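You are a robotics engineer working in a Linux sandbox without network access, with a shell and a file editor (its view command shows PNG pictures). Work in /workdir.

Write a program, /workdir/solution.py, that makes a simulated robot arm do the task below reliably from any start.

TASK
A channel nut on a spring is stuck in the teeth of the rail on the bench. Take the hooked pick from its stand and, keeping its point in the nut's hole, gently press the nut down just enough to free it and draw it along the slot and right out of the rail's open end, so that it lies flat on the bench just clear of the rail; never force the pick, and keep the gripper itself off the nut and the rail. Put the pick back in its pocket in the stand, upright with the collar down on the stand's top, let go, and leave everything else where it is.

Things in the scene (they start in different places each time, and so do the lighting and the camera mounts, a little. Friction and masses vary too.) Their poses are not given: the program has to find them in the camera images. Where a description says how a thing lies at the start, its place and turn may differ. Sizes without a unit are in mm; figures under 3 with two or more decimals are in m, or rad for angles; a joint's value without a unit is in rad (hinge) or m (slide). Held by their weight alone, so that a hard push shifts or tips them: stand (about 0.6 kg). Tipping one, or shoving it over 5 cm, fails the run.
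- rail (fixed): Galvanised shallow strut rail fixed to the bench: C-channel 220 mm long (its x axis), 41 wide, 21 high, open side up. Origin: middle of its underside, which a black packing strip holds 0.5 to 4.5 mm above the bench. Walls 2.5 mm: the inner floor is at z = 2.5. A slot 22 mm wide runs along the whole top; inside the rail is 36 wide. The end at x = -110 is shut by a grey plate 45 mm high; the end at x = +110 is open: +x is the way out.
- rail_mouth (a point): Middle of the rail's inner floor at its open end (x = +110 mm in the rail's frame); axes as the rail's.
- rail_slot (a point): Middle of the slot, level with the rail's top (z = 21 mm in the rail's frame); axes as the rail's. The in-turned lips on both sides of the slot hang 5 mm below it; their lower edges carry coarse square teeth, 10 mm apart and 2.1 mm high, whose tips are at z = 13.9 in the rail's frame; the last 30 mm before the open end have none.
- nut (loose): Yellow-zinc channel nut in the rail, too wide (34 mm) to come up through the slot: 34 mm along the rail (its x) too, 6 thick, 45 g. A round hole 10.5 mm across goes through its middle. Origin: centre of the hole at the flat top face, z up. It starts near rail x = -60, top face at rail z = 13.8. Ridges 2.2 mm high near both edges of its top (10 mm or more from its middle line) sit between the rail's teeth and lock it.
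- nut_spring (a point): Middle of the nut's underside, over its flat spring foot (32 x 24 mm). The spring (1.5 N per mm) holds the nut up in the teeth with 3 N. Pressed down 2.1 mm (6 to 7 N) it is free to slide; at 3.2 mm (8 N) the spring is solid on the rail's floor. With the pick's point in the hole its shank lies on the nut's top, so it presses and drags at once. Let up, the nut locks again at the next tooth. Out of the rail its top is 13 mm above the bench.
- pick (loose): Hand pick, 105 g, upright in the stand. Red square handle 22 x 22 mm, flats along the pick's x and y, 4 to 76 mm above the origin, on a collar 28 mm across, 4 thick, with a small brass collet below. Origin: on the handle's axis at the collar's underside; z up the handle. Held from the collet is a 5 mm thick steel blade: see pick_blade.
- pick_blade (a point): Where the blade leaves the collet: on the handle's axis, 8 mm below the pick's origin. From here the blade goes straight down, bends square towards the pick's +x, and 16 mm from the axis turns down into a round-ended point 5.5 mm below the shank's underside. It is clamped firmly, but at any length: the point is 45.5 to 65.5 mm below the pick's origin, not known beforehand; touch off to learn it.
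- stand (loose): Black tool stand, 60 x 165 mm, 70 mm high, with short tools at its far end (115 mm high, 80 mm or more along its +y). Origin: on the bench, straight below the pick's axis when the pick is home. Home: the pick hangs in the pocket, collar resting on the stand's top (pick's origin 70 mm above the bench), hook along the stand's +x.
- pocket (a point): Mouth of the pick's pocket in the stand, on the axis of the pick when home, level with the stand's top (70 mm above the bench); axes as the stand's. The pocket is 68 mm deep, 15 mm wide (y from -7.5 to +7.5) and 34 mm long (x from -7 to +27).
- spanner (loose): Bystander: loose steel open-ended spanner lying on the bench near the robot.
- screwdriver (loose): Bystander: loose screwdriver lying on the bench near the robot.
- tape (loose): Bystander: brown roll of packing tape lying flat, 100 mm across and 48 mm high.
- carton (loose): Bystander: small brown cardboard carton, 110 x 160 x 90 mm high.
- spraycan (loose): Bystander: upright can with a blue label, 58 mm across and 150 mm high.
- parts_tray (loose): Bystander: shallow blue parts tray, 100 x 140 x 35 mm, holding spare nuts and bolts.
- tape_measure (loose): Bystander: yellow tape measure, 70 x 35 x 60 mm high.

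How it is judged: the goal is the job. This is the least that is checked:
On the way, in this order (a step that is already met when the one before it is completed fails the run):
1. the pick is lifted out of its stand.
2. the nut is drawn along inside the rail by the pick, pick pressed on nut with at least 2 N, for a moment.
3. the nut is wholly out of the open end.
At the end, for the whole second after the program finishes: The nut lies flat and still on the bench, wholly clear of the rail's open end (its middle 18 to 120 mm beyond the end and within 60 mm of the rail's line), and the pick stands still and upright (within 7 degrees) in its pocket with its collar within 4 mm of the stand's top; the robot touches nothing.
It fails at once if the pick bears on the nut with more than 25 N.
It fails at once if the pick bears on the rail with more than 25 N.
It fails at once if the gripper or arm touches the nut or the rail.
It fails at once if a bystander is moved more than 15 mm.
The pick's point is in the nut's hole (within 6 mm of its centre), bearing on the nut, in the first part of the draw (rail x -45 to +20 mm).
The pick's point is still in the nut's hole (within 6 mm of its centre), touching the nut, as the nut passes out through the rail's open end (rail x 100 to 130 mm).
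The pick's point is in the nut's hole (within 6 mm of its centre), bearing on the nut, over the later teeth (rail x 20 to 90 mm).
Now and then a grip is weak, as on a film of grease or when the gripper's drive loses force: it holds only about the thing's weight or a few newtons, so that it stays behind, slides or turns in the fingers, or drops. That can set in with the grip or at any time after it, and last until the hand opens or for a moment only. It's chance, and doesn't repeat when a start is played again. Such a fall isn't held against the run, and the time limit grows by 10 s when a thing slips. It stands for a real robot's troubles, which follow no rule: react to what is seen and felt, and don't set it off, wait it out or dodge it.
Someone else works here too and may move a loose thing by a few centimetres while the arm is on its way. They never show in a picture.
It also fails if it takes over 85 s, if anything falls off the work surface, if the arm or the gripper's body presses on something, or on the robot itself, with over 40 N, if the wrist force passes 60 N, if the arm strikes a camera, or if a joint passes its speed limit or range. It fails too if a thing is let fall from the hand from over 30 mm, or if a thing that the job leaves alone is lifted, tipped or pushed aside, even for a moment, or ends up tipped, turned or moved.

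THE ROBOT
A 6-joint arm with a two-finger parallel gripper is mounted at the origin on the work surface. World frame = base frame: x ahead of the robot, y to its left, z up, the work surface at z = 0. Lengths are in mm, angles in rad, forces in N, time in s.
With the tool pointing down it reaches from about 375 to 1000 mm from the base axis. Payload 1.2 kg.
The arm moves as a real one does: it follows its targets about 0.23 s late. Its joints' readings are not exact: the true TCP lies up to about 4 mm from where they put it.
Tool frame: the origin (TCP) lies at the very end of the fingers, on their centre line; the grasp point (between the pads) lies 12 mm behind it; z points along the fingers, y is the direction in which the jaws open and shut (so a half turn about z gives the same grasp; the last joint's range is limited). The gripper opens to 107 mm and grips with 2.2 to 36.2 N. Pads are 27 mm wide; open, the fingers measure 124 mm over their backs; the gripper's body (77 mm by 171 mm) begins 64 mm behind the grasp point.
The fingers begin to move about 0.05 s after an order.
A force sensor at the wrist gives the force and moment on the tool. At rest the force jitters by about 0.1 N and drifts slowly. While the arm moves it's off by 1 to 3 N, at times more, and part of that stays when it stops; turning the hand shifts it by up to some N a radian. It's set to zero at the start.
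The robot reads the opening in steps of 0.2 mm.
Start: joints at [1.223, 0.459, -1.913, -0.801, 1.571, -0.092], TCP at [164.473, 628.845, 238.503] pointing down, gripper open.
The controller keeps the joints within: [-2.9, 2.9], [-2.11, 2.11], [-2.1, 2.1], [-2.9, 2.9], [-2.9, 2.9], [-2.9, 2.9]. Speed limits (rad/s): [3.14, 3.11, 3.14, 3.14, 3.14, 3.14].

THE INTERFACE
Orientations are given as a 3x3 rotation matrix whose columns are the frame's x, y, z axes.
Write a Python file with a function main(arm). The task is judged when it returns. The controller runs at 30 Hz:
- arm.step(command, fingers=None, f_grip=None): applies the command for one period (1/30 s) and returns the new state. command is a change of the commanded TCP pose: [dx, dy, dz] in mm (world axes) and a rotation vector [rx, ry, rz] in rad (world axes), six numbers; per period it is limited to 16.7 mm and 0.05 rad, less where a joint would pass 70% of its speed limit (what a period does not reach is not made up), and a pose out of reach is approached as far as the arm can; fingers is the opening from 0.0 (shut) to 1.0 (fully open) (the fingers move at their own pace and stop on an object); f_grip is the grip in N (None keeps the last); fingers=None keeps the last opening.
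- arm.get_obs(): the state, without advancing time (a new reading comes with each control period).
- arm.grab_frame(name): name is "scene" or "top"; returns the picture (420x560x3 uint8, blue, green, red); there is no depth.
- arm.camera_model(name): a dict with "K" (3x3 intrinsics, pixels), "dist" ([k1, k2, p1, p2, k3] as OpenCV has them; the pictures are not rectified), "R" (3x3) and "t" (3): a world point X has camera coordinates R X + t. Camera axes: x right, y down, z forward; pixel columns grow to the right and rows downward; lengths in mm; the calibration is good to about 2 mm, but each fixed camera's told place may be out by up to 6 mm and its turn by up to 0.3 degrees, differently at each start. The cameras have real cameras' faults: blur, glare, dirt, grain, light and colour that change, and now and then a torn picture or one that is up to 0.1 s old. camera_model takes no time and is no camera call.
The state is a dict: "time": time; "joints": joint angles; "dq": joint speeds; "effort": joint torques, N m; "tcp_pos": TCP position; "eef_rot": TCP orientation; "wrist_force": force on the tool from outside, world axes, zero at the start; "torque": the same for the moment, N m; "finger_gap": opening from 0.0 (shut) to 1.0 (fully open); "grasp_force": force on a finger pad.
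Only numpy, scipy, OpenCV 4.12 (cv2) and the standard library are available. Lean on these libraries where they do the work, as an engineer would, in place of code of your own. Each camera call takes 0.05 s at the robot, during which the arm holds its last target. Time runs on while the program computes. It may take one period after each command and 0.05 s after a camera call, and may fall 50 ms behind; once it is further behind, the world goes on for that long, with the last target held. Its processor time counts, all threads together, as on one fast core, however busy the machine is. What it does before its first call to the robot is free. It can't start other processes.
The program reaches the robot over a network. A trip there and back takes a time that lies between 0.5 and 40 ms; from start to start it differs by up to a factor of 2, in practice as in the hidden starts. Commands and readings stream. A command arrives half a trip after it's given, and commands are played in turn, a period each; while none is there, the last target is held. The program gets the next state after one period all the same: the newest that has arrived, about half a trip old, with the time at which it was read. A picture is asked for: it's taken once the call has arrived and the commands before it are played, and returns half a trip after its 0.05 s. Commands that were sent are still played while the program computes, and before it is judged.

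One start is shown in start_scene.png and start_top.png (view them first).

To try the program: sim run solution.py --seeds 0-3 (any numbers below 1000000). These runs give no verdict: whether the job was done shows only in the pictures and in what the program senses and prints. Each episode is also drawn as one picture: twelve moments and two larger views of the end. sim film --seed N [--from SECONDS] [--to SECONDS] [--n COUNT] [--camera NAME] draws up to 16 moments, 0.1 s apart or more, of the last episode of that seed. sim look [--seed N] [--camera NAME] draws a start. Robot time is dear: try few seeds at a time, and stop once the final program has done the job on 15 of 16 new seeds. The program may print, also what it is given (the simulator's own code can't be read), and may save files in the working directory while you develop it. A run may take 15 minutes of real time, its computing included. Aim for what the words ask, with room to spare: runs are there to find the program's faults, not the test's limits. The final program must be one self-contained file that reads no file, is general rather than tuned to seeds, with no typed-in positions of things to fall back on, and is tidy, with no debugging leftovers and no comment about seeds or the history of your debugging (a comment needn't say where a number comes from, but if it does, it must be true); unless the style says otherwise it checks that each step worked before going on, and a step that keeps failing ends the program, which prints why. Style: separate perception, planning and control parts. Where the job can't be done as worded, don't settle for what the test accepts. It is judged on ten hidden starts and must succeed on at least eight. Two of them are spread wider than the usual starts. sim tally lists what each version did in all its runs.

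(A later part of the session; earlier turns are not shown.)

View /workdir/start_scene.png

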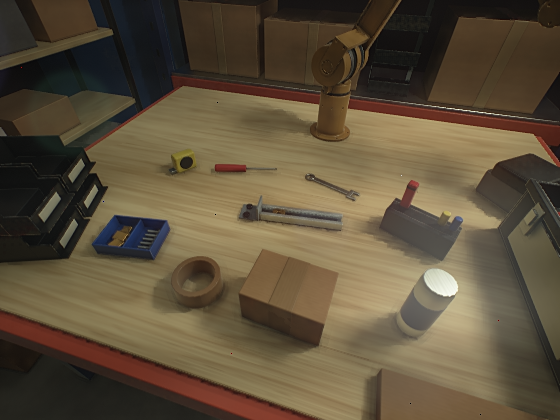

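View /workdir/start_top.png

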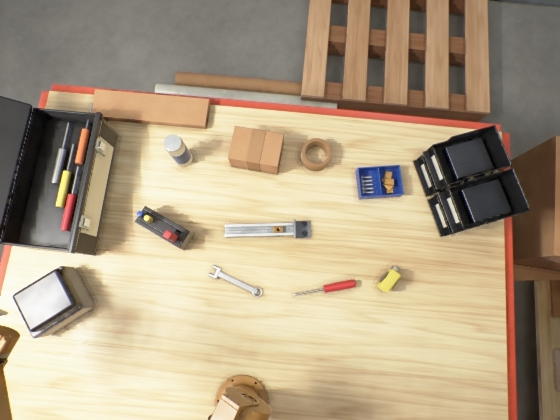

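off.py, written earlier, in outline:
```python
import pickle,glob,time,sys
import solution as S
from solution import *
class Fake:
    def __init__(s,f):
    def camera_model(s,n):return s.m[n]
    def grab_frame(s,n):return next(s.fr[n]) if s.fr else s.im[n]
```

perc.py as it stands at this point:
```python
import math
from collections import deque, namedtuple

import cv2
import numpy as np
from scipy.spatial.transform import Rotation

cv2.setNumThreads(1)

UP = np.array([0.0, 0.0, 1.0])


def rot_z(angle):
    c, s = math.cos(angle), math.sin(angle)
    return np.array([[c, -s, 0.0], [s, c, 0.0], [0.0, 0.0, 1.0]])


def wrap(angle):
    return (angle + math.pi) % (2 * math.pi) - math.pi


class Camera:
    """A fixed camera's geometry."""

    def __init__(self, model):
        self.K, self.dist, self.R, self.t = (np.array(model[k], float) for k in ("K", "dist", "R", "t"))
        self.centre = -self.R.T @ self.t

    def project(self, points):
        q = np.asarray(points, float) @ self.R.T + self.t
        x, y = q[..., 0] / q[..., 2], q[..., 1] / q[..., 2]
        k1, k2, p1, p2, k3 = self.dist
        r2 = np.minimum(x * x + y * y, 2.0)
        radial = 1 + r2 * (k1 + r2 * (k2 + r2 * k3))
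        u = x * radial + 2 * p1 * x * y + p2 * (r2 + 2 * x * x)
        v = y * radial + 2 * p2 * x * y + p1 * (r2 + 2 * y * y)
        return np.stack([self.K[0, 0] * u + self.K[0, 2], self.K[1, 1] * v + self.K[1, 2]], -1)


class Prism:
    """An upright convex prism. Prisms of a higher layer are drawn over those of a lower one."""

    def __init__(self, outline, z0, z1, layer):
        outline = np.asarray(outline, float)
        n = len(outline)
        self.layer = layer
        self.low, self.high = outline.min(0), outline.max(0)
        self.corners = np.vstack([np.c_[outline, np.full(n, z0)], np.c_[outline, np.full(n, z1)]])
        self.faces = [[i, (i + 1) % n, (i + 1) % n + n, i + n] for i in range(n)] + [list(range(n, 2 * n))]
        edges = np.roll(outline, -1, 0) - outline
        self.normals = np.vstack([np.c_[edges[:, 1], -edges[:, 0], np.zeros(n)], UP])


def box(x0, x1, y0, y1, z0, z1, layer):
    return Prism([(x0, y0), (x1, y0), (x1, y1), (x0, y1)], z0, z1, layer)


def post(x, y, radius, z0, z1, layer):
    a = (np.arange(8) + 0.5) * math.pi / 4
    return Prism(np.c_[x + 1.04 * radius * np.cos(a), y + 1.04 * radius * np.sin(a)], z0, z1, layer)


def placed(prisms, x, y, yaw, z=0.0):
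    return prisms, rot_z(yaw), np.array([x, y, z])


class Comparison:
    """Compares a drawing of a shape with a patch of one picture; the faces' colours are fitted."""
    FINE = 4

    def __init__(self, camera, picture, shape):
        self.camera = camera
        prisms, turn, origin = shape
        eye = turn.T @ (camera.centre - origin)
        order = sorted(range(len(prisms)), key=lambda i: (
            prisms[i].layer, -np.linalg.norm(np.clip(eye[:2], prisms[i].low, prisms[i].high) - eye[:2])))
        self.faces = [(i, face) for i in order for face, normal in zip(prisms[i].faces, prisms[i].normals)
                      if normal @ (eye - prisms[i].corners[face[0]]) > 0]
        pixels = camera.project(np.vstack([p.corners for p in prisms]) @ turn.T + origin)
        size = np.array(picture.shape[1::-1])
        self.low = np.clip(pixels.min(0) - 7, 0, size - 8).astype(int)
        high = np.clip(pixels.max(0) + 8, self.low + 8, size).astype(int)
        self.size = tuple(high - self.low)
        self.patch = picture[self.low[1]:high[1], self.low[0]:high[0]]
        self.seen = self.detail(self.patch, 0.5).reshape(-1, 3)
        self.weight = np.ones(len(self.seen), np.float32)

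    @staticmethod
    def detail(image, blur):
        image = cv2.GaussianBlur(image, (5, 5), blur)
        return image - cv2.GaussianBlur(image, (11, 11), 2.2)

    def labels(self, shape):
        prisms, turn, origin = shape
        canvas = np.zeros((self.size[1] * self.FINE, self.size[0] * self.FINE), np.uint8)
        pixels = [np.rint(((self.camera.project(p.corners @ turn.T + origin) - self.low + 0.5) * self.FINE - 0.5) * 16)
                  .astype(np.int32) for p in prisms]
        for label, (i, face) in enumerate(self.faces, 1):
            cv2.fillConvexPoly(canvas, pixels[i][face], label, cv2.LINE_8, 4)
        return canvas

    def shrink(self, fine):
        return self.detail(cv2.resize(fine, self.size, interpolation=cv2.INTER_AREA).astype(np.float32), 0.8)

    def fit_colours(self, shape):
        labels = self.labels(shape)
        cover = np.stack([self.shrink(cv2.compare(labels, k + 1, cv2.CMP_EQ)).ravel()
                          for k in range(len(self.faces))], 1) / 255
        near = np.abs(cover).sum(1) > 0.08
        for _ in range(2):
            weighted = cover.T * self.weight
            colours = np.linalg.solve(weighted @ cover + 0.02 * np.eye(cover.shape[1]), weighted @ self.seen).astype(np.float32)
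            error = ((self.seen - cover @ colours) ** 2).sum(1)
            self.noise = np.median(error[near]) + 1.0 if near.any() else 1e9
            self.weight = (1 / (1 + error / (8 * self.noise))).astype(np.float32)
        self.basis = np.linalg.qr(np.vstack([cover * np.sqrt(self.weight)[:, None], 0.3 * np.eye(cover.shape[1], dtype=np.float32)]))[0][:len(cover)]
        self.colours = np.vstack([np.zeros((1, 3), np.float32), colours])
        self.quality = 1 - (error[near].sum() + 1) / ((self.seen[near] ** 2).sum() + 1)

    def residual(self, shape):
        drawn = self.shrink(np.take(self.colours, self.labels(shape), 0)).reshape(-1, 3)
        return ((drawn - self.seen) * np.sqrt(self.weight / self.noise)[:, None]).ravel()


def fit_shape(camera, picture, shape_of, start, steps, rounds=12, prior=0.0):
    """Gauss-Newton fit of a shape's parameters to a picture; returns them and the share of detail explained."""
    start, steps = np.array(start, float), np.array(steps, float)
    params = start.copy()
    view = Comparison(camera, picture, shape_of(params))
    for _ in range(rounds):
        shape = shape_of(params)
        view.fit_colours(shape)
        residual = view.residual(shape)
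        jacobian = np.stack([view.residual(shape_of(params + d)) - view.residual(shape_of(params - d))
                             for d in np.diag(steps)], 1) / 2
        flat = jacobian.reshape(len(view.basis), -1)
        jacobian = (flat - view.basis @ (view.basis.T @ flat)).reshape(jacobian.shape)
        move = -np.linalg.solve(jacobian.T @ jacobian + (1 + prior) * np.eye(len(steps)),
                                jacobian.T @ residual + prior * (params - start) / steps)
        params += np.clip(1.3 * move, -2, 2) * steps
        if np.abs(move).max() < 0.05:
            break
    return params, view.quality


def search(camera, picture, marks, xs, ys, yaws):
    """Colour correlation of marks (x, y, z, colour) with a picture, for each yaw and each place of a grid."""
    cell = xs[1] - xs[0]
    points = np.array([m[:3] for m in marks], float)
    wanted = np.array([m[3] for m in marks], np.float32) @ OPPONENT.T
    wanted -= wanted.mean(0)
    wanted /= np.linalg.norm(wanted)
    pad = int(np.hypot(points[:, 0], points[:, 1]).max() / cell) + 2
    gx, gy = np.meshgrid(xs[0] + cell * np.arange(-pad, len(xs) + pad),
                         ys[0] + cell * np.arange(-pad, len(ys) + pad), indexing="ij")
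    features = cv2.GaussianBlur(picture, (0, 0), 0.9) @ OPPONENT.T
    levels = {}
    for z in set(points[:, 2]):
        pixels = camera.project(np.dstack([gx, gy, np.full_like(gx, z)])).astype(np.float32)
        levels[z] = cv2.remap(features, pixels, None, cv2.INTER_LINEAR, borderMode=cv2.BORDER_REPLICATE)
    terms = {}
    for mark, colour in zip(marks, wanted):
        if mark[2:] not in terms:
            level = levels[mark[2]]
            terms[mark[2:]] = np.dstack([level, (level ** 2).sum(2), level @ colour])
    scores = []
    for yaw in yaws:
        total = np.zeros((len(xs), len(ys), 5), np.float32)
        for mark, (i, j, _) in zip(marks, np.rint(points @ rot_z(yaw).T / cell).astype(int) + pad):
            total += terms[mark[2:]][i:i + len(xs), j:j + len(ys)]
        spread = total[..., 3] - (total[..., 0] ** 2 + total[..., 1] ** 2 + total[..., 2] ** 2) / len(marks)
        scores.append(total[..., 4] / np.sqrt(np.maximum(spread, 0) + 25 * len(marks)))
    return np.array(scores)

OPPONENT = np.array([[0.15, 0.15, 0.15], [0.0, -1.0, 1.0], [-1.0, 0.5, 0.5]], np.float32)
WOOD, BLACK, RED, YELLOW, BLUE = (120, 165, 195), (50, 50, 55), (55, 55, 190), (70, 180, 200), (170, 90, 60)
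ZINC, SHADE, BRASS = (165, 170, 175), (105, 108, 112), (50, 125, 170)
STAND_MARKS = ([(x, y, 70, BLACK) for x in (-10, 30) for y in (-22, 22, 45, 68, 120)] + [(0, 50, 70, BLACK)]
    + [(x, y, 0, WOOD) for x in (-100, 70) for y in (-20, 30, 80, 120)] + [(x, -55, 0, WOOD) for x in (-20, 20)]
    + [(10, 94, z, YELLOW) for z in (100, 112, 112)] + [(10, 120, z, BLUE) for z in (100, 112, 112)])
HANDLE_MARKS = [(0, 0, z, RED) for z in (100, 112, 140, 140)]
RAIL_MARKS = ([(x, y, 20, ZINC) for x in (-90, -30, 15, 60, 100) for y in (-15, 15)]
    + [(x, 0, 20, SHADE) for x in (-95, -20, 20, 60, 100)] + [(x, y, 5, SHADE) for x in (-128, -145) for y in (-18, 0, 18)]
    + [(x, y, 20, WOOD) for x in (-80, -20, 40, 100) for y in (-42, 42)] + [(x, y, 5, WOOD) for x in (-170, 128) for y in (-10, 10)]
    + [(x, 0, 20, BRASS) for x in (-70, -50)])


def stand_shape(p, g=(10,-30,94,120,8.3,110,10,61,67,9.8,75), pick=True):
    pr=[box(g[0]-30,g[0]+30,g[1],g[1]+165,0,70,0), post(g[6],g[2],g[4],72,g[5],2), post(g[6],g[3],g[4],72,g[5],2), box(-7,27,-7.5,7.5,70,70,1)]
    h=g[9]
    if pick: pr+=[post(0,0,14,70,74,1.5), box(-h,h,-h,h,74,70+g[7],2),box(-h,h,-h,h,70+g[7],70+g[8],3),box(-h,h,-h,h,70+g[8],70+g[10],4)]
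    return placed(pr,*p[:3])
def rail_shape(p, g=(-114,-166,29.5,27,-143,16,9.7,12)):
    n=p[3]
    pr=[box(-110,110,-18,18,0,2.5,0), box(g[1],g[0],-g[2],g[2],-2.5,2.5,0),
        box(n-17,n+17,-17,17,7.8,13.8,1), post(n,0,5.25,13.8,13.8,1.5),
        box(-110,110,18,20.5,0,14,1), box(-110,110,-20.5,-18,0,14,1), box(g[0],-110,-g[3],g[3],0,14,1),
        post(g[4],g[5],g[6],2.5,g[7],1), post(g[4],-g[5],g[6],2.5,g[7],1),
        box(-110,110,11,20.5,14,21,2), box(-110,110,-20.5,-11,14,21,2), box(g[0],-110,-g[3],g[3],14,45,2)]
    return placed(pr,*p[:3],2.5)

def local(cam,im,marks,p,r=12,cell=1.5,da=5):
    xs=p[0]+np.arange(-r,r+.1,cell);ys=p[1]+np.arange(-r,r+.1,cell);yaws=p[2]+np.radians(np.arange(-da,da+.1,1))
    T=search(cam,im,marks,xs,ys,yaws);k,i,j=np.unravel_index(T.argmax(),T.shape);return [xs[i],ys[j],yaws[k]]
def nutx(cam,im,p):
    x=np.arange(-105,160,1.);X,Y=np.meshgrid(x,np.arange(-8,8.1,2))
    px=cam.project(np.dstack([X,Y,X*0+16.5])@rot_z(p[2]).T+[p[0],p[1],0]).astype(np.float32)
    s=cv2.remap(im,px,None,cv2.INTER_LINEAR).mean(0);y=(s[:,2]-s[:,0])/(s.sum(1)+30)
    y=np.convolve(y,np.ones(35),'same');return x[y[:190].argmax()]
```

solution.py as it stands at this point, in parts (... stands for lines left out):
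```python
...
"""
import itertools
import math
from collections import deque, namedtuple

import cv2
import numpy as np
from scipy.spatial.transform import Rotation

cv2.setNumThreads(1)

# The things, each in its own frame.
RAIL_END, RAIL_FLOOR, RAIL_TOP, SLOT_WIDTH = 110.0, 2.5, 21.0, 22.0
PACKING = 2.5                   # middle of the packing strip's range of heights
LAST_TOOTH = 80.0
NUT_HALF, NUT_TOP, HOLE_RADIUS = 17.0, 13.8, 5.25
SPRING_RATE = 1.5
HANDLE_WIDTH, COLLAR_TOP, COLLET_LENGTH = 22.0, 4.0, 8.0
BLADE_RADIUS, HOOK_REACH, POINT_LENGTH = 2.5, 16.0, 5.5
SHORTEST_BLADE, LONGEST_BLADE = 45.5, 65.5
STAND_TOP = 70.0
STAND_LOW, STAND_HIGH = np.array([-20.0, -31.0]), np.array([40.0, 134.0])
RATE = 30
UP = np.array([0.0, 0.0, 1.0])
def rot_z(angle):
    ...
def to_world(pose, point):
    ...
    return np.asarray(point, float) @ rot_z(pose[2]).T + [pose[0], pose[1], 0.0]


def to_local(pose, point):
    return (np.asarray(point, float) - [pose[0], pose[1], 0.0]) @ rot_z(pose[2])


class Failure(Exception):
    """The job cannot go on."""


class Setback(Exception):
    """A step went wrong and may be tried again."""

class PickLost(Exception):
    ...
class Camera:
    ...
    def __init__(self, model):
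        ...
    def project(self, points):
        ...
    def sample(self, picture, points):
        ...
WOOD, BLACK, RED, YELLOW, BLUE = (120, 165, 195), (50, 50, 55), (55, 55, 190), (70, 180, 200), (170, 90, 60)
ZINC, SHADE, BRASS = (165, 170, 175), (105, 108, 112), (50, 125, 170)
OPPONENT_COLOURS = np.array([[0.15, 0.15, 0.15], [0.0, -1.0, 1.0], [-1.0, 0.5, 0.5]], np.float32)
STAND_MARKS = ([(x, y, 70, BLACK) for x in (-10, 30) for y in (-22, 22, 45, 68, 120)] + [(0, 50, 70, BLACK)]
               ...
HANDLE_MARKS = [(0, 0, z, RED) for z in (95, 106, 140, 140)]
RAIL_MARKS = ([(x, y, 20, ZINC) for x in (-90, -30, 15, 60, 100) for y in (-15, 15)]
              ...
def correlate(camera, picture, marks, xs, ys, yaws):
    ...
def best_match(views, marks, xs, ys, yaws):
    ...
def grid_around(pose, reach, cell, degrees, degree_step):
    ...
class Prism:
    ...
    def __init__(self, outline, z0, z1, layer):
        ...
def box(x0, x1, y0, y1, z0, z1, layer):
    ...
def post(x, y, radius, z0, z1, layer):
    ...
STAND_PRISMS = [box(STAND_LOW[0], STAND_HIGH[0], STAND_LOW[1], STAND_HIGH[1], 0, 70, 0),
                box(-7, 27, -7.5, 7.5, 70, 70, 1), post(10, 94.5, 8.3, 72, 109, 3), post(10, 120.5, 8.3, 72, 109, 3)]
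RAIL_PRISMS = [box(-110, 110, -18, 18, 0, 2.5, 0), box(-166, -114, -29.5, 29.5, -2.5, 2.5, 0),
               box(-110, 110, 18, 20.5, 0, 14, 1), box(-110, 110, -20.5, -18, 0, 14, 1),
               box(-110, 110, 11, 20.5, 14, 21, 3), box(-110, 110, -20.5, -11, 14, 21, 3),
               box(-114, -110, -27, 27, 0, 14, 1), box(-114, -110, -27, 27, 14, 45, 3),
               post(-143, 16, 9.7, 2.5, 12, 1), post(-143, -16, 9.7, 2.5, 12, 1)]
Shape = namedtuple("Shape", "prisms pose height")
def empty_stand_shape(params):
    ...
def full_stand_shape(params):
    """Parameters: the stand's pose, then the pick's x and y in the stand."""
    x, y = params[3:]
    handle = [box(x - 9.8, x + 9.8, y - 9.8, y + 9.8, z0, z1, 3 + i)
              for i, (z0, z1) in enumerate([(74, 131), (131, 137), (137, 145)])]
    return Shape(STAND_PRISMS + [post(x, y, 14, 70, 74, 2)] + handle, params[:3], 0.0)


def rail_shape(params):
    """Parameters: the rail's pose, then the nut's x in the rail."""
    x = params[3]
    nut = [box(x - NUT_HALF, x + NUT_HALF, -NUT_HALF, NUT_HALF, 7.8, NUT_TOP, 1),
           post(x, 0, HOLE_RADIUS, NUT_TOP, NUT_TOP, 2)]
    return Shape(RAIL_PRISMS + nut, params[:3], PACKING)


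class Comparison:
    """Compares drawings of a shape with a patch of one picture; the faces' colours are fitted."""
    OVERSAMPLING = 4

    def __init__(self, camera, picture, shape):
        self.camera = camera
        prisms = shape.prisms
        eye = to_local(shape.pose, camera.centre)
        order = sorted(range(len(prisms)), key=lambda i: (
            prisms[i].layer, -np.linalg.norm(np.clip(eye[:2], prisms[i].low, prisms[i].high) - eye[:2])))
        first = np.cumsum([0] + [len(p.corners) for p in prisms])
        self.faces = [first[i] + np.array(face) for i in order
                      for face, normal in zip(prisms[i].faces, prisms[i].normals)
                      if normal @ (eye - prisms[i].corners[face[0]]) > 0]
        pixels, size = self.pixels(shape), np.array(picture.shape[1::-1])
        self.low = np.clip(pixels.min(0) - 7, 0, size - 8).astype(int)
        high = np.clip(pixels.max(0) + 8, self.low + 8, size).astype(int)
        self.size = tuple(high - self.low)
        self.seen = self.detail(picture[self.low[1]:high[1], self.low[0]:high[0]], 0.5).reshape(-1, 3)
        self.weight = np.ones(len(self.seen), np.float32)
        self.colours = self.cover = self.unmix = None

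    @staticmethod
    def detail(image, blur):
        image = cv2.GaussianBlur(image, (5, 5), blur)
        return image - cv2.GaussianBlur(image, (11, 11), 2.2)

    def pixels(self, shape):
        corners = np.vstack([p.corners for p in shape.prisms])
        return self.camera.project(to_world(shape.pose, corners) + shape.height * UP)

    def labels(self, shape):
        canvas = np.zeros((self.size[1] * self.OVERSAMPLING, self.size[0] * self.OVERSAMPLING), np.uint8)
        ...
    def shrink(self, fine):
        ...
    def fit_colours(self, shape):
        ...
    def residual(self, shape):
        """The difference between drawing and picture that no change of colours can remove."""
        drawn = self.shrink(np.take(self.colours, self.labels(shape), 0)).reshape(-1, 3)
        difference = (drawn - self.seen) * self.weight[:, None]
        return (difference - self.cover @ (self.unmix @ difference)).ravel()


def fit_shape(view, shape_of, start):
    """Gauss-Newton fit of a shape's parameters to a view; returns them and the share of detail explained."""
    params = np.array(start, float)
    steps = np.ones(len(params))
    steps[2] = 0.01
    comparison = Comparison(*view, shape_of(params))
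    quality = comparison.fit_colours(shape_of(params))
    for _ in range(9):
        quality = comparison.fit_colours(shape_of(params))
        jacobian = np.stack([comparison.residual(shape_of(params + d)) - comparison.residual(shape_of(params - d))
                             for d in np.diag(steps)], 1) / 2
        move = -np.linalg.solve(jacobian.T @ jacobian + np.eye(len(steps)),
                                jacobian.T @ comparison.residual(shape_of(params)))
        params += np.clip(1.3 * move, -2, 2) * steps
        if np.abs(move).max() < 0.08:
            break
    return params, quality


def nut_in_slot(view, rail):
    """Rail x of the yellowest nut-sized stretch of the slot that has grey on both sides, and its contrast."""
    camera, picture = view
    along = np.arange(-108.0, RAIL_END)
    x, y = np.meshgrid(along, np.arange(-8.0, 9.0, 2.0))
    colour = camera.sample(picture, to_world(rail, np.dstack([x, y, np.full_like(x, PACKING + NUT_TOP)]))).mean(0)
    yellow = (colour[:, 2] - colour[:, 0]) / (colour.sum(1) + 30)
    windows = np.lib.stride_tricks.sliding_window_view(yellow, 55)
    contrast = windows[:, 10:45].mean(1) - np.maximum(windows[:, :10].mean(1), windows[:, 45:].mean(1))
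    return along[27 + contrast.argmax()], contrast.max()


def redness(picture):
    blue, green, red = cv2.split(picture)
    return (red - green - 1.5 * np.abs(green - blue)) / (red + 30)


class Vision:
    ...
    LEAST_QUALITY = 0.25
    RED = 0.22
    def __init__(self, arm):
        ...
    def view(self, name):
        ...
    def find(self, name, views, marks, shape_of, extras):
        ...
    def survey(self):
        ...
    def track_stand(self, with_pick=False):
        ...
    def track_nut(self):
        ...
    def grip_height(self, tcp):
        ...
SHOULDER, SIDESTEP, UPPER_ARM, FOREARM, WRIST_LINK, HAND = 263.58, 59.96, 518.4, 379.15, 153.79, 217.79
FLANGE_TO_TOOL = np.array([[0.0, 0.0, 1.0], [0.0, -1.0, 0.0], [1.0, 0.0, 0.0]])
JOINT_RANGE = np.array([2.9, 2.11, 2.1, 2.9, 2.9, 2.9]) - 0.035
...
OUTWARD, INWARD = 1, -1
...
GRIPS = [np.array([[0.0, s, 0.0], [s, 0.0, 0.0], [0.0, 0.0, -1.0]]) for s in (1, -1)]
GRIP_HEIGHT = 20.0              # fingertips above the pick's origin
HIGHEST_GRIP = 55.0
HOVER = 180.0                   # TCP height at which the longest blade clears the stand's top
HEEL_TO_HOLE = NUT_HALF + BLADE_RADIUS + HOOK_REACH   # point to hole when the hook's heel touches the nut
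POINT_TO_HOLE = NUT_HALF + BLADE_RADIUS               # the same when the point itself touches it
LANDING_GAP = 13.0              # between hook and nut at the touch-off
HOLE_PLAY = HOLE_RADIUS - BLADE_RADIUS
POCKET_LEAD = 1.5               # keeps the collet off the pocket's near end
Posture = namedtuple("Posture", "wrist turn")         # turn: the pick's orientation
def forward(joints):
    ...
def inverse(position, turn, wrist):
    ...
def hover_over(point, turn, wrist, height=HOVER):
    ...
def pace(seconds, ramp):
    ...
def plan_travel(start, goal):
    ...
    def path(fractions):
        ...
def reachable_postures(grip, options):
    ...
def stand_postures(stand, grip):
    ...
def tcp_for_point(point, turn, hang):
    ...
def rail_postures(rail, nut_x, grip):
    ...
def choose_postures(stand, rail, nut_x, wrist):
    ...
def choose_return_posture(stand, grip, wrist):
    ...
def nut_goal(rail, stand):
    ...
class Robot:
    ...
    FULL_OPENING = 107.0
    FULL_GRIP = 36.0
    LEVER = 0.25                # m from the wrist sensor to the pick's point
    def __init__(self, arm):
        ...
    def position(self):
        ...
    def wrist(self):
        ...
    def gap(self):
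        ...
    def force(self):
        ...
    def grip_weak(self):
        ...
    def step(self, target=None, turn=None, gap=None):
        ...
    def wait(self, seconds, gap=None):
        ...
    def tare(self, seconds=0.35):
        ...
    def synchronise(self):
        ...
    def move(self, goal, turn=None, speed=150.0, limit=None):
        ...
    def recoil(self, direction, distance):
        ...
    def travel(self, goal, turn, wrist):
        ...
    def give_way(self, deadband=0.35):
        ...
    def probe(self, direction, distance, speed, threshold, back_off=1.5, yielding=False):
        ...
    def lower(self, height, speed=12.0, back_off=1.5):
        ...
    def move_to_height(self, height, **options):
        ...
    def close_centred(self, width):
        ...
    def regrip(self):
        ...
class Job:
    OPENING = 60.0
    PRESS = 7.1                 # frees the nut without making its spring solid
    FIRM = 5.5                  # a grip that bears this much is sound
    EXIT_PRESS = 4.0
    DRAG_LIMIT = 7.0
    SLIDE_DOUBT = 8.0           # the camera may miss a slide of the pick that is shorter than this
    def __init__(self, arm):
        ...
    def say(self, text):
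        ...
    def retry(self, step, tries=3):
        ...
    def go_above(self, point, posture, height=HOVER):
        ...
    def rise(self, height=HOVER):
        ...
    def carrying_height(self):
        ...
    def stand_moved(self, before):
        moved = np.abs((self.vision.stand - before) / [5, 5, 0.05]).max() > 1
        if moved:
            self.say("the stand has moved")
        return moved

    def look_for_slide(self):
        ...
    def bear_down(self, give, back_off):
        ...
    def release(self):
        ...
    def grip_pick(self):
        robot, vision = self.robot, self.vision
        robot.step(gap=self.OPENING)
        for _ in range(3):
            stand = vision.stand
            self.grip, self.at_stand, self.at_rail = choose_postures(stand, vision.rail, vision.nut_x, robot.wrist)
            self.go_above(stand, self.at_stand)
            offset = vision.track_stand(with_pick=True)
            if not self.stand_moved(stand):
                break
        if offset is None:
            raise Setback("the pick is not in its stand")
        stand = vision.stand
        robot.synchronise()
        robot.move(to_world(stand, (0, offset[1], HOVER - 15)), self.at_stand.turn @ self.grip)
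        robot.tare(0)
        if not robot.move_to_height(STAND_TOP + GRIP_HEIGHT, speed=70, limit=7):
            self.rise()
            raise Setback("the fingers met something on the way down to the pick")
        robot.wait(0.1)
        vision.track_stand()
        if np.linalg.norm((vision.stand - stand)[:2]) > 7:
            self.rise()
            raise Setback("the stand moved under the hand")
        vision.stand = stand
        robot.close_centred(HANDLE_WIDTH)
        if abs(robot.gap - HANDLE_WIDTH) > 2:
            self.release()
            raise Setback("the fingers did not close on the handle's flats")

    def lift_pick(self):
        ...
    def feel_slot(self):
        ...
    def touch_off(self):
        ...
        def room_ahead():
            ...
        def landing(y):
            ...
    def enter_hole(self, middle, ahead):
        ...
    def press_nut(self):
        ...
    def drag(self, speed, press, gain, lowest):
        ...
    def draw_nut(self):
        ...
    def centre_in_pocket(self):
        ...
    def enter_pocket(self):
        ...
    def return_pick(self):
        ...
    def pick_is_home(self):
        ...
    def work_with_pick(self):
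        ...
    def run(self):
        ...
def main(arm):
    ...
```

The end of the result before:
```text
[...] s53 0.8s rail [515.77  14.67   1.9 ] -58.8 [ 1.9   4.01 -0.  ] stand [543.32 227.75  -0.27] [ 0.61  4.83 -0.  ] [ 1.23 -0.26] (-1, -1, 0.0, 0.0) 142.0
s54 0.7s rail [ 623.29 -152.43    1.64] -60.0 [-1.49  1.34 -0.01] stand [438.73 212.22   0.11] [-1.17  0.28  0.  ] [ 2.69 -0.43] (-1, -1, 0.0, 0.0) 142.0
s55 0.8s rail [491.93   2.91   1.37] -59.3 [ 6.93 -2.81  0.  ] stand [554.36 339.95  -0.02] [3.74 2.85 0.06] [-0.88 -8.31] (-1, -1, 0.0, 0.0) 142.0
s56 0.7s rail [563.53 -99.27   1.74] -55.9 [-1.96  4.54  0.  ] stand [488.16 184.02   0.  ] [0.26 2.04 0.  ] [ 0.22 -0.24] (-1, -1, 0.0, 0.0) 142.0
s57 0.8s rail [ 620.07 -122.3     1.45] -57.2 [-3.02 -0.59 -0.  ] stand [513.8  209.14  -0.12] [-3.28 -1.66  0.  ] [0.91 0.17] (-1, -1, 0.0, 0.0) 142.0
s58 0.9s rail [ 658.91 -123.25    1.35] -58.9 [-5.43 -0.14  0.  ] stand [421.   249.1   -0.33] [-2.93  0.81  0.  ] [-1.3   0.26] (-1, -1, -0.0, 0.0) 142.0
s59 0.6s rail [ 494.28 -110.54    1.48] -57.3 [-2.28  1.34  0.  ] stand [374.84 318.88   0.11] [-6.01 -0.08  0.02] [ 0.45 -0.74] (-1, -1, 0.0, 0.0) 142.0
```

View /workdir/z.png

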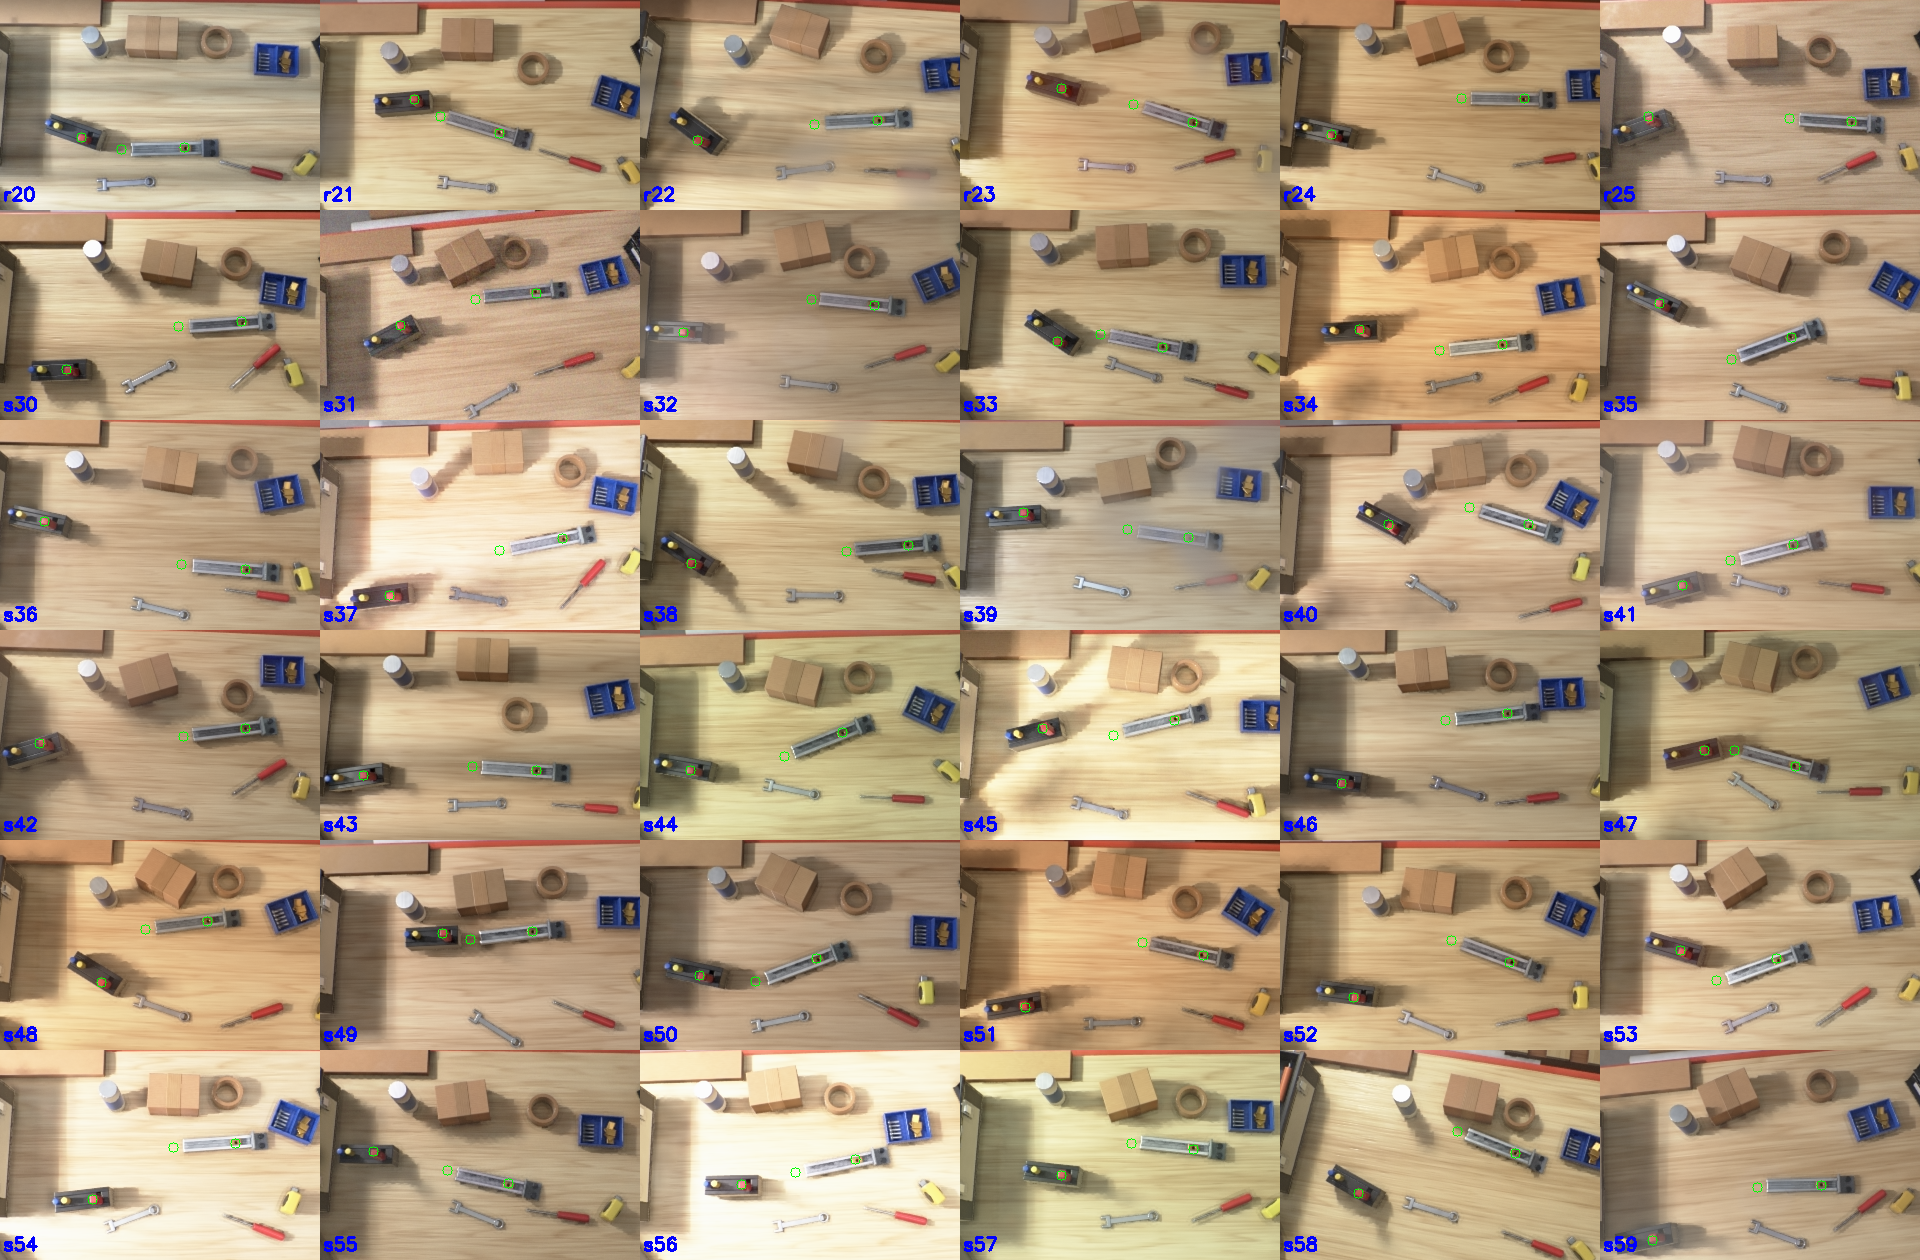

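```bash
cd /workdir; cp solution.py v1.py; python3 - <<'E'
s=open('v1.py').read()
def rep(a,b):
    global s
    assert s.count(a)==1,(a,s.count(a));s=s.replace(a,b)
def cut(a,b,new):
    global s
    i=s.index(a);j=s.index(b,i);s=s[:i]+new+s[j:]
rep("def __init__(self, camera, picture, shape):\n        self.camera = camera","def __init__(self, camera, picture, shape, scale):\n        self.camera, self.scale = camera, scale")
cut("    @staticmethod\n    def detail","    def pixels",'''    def detail(self, image, blur):
        image = cv2.GaussianBlur(image, (0, 0), math.hypot(blur, self.scale - 1))
        return image - cv2.GaussianBlur(image, (0, 0), 2.2 * self.scale)

''')
rep('''def fit_shape(view, shape_of, start):
    """Gauss-Newton fit of a shape's parameters to a view; returns them and the share of detail explained."""''','''def fit_shape(view, shape_of, start, scale=1.0, rounds=9):
    """Gauss-Newton fit of a shape's parameters to a view; returns them and the share of detail explained.

    A larger scale compares blurred pictures, which pulls in from further away.
    """''')
rep("steps = np.ones(len(params))\n    steps[2] = 0.01","steps = np.full(len(params), scale)\n    steps[2] *= 0.01")
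rep("Comparison(*view, shape_of(params))","Comparison(*view, shape_of(params), scale)")
rep("for _ in range(9):","for _ in range(rounds):")
rep('''then the pick's x and y in the stand."""
    x, y = params[3:]''','''then optionally the pick's x and y in the stand."""
    x, y = params[3:] if len(params) > 3 else (0, 0)''')
rep("def nut_in_slot(",'''def fit_rail(view, rough):
    pose, _ = best_match([view], RAIL_MARKS, *grid_around(rough, 12, 1.5, 6, 1))
    return fit_shape(view, rail_shape, np.r_[pose, nut_in_slot(view, pose)[0]])


def fit_stand(view, shape_of, starts):
    """Fits coarsely from each start, then finely from the best of these."""
    pose, _ = max((fit_shape(view, shape_of, start, scale=2.5, rounds=5) for start in starts), key=lambda fit: fit[1])
    return fit_shape(view, shape_of, pose)


def fit_full_stand(view, rough):
    pose, _ = best_match([view], STAND_MARKS + HANDLE_MARKS, *grid_around(rough, 12, 2, 6, 2))
    return fit_stand(view, full_stand_shape, [rough, pose])


def nut_in_slot(''')
cut("def redness(","# ------",'''def handle_contrast(view, stand):
    """How the colour where the handle of a pick at home would be differs from the colour on either side."""
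    camera, picture = view
    points = to_world(stand, [[(0, y, z) for z in range(110, 145, 3)] for y in (-28, -23, -4, 0, 4, 23, 28)])
    colours = camera.sample(picture, points).mean(1) @ OPPONENT_COLOURS.T
    return colours[2:5].mean(0) - colours[[0, 1, 5, 6]].mean(0)


class Vision:
    """What the cameras tell about the things. Poses are (x, y, yaw) on the bench.

    The survey averages both cameras. Later the arm hides things from above, so changes are
    followed in the scene camera alone, relative to what it saw in the survey.
    """
    LEAST_QUALITY = 0.25

    def __init__(self, arm):
        self.arm = arm
        self.cameras = {name: Camera(arm.camera_model(name)) for name in ("top", "scene")}
        self.stand = self.rail = self.nut_x = None
        self.stand_bias = self.rail_bias = self.pick_bias = self.handle_contrast = self.background = None

    def view(self, name):
        """The median of three pictures, which removes torn ones."""
        a, b, c = (self.arm.grab_frame(name) for _ in range(3))
        return self.cameras[name], np.maximum(np.minimum(a, b), np.minimum(np.maximum(a, b), c)).astype(np.float32)

    def find(self, name, views, marks, fit):
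        """Searches the bench for a thing; returns its averaged parameters and the scene camera's own."""
        rough, score = best_match(views, marks, np.arange(270.0, 860, 6), np.arange(-450.0, 520, 6),
                                  np.radians(np.arange(-180.0, 180, 6)))
        params, quality = (np.array(column) for column in zip(*(fit(view, rough) for view in views)))
        good = quality > self.LEAST_QUALITY
        if score < 0.45 or not good.any():
            raise Setback(f"the {name} was not found in the pictures")
        mean = np.average(params, 0, good * quality ** 4 * [4, 1])      # turn and details show best from above
        mean[:2] = params[good, :2].mean(0)                             # the place is limited by the calibration
        return mean, params[1]

    def survey(self):
        top, scene = self.view("top"), self.view("scene")
        rail, seen = self.find("rail", [top, scene], RAIL_MARKS, fit_rail)
        self.rail, self.nut_x, self.rail_bias = rail[:3], rail[3], seen[:3] - rail[:3]
        self.stand, seen = self.find("stand", [top, scene], STAND_MARKS + HANDLE_MARKS, fit_full_stand)
        seen, _ = fit_shape(scene, full_stand_shape, np.r_[seen, 0, 0])
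        self.stand_bias, self.pick_bias = seen[:3] - self.stand, seen[3:]
        self.handle_contrast, self.background = handle_contrast(scene, seen), scene[1]

    def track_stand(self, with_pick=False):
        """Updates the stand's pose if it has moved. With the pick, returns how far from home it seems, or None."""
        view = self.view("scene")
        marks = STAND_MARKS + (HANDLE_MARKS if with_pick else [])
        shape_of, extras = (full_stand_shape, self.pick_bias) if with_pick else (empty_stand_shape, [])
        before = self.stand + self.stand_bias
        params, quality = fit_shape(view, shape_of, np.r_[before, extras])
        rough, _ = best_match([view], marks, *grid_around(before, 75, 3, 30, 3))
        if differ(rough, before, 7, 0.12) or differ(params, before, 2.5, 0.035):
            pose, _ = fit_stand(view, shape_of, [rough, params[:3]])
            other, other_quality = fit_shape(view, shape_of, np.r_[pose, extras])
            if other_quality > quality:
                params, quality = other, other_quality
        if quality > 0.8 * self.LEAST_QUALITY and differ(params, before, 2.5, 0.035):
            self.stand = params[:3] - self.stand_bias
        expected = self.handle_contrast
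        if with_pick and handle_contrast(view, params) @ expected > 0.35 * expected @ expected:
            return params[3:] - self.pick_bias
        return None

    def track_nut(self):
        """Updates the nut's rail x if it plainly shows elsewhere in the slot; tells whether it shows there."""
        x, contrast = nut_in_slot(self.view("scene"), self.rail + self.rail_bias)
        if contrast > 0.06 and abs(x - self.nut_x) > 7:
            self.nut_x = x
        return contrast > 0.06

    def grip_height(self, tcp):
        """How far the pick's origin hangs below the fingertips, from where the handle's red ends; None if unseen."""
        camera, picture = self.view("scene")
        centre = tcp + np.r_[self.stand_bias[:2] + self.rail_bias[:2], 0] / 2
        sight = camera.centre - centre
        across = np.cross(sight, UP) / np.hypot(sight[0], sight[1])
        depth, side = np.meshgrid(np.arange(0.0, 100), np.arange(-28.0, 29), indexing="ij")
        new_red = (picture - self.background) @ np.array([1, -2, 1], np.float32)
        strip = camera.sample(new_red, centre - depth[..., None] * UP + side[..., None] * across)
        strip = cv2.blur(strip, (13, 5))
        profile = strip[:, 14:-14].max(1) - np.maximum((strip[:, 0] + strip[:, -1]) / 2, 0)
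        peak = profile.argmax()
        if profile[peak] < 12:
            return None
        runs, _ = ndimage.label(ndimage.binary_closing(profile > profile[peak] / 2, np.ones(9), border_value=1))
        near_edge = HANDLE_WIDTH / 2 * sight[2] / np.hypot(sight[0], sight[1])
        return np.flatnonzero(runs == runs[peak])[-1] - near_edge + COLLAR_TOP


''')
rep("from scipy.spatial","from scipy import ndimage\nfrom scipy.spatial")
rep("class Failure(",'''def differ(pose, other, distance, angle):
    return math.dist(pose[:2], other[:2]) > distance or abs(pose[2] - other[2]) > angle


class Failure(''')
rep("np.abs((self.vision.stand - before) / [5, 5, 0.05]).max() > 1","differ(self.vision.stand, before, 5, 0.06)")
rep("np.linalg.norm((vision.stand - stand)[:2]) > 7","differ(vision.stand, stand, 7, 0.15)")
open('solution.py','w').write(s)
E
cat > geo.py <<'E'
from off import *
def shp(v):
    g=v[3:]
    return Shape([box(g[0],g[1],g[2],g[3],0,70,0),box(-7,27,-7.5,7.5,70,70,1),post(g[4],g[5],g[7],g[8],g[9],3),post(g[4],g[6],g[7],g[8],g[9],3),post(0,0,14,70,74,2)]+[box(-g[10],g[10],-g[10],g[10],a,b,3+i) for i,(a,b) in enumerate([(g[14],g[11]),(g[11],g[12]),(g[12],g[13])])],v[:3],0.)
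g=np.array([-20,40,-31,134,10,94.5,120.5,8.3,72,109,9.8,131,137,145,74.]);V=[]
for f in FILES[::2]:
    a=Fake(f);v=Vision(a);v.survey()
    for n in('top','scene'):w=v.view(n);V.append([w,fit_full_stand(w,v.stand)[0]])
st=np.ones(18);st[2]=.01
for it in range(10):
    H=np.eye(15)*1e-4;b=np.zeros(15);Q=[]
    for e in V:
        e[1],q=fit_shape(e[0],lambda p:shp(np.r_[p,g]),e[1]);Q.append(q);p=np.r_[e[1],g];c=Comparison(*e[0],shp(p),1.);c.fit_colours(shp(p));c.fit_colours(shp(p))
        r=c.residual(shp(p));J=np.stack([c.residual(shp(p+d))-c.residual(shp(p-d)) for d in np.diag(st)],1)/2
        G=J[:,3:]-J[:,:3]@np.linalg.lstsq(J[:,:3],J[:,3:],rcond=None)[0];H+=G.T@G/(r@r);b+=G.T@r/(r@r)
    g-=np.clip(1.3*np.linalg.solve(H,b),-2,2);D=np.array([V[i+1][1]-V[i][1] for i in range(0,len(V),2)]);print(g,np.mean(Q),D.mean(0)*[1,1,57],D.std(0)*[1,1,57])
E
OMP_NUM_THREADS=1 python3 geo.py
```

```text
[-18.61  39.47 -30.76 133.52  10.08  92.83 118.5    8.29  74.   111.     9.62 131.31 137.76 144.2   75.3 ] 0.6218558 [0.13 2.05 1.41] [5.9  4.77 0.84]
[-18.53  39.56 -30.64 133.51  10.22  92.39 117.93   8.23  76.   111.6    9.58 131.17 137.78 144.04  75.78] 0.65860134 [-0.17  1.91  0.43] [5.68 4.83 0.66]
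[-18.54  39.57 -30.65 133.5   10.24  92.34 117.85   8.24  78.   111.64   9.59 131.22 137.62 143.97  75.87] 0.6650229 [-0.25  1.91  0.13] [5.62 4.84 0.64]
[-18.57  39.54 -30.63 133.5   10.21  92.34 117.87   8.25  79.06 111.69   9.6  131.39 137.56 143.95  75.87] 0.670073 [-0.26  1.91  0.08] [5.63 4.86 0.68]
[-18.57  39.52 -30.66 133.48  10.23  92.32 117.87   8.25  79.05 111.72   9.61 131.34 137.63 143.93  75.96] 0.67059356 [-0.2   1.93  0.03] [5.65 4.85 0.69]
[-18.6   39.51 -30.69 133.47  10.23  92.3  117.84   8.25  79.08 111.73   9.6  131.28 137.72 143.98  76.1 ] 0.6712475 [-0.21  1.94  0.  ] [5.65 4.84 0.66]
[-18.58  39.51 -30.65 133.49  10.24  92.33 117.86   8.26  79.13 111.74   9.6  131.54 137.51 143.94  76.04] 0.6711807 [-0.2   1.92  0.01] [5.66 4.84 0.67]
[-18.58  39.54 -30.65 133.49  10.24  92.34 117.88   8.25  79.07 111.73   9.61 131.45 137.44 143.94  75.97] 0.67114407 [-0.16  1.93  0.02] [5.64 4.84 0.67]
[-18.67  39.45 -30.63 133.49  10.17  92.34 117.89   8.25  79.09 111.73   9.6  131.46 137.58 144.03  76.03] 0.67143154 [-0.22  1.93 -0.  ] [5.63 4.85 0.63]
[-18.6   39.51 -30.63 133.5   10.23  92.32 117.88   8.25  79.1  111.74   9.6  131.28 137.62 144.    76.02] 0.6718292 [-0.15  1.92  0.04] [5.66 4.84 0.65]
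```

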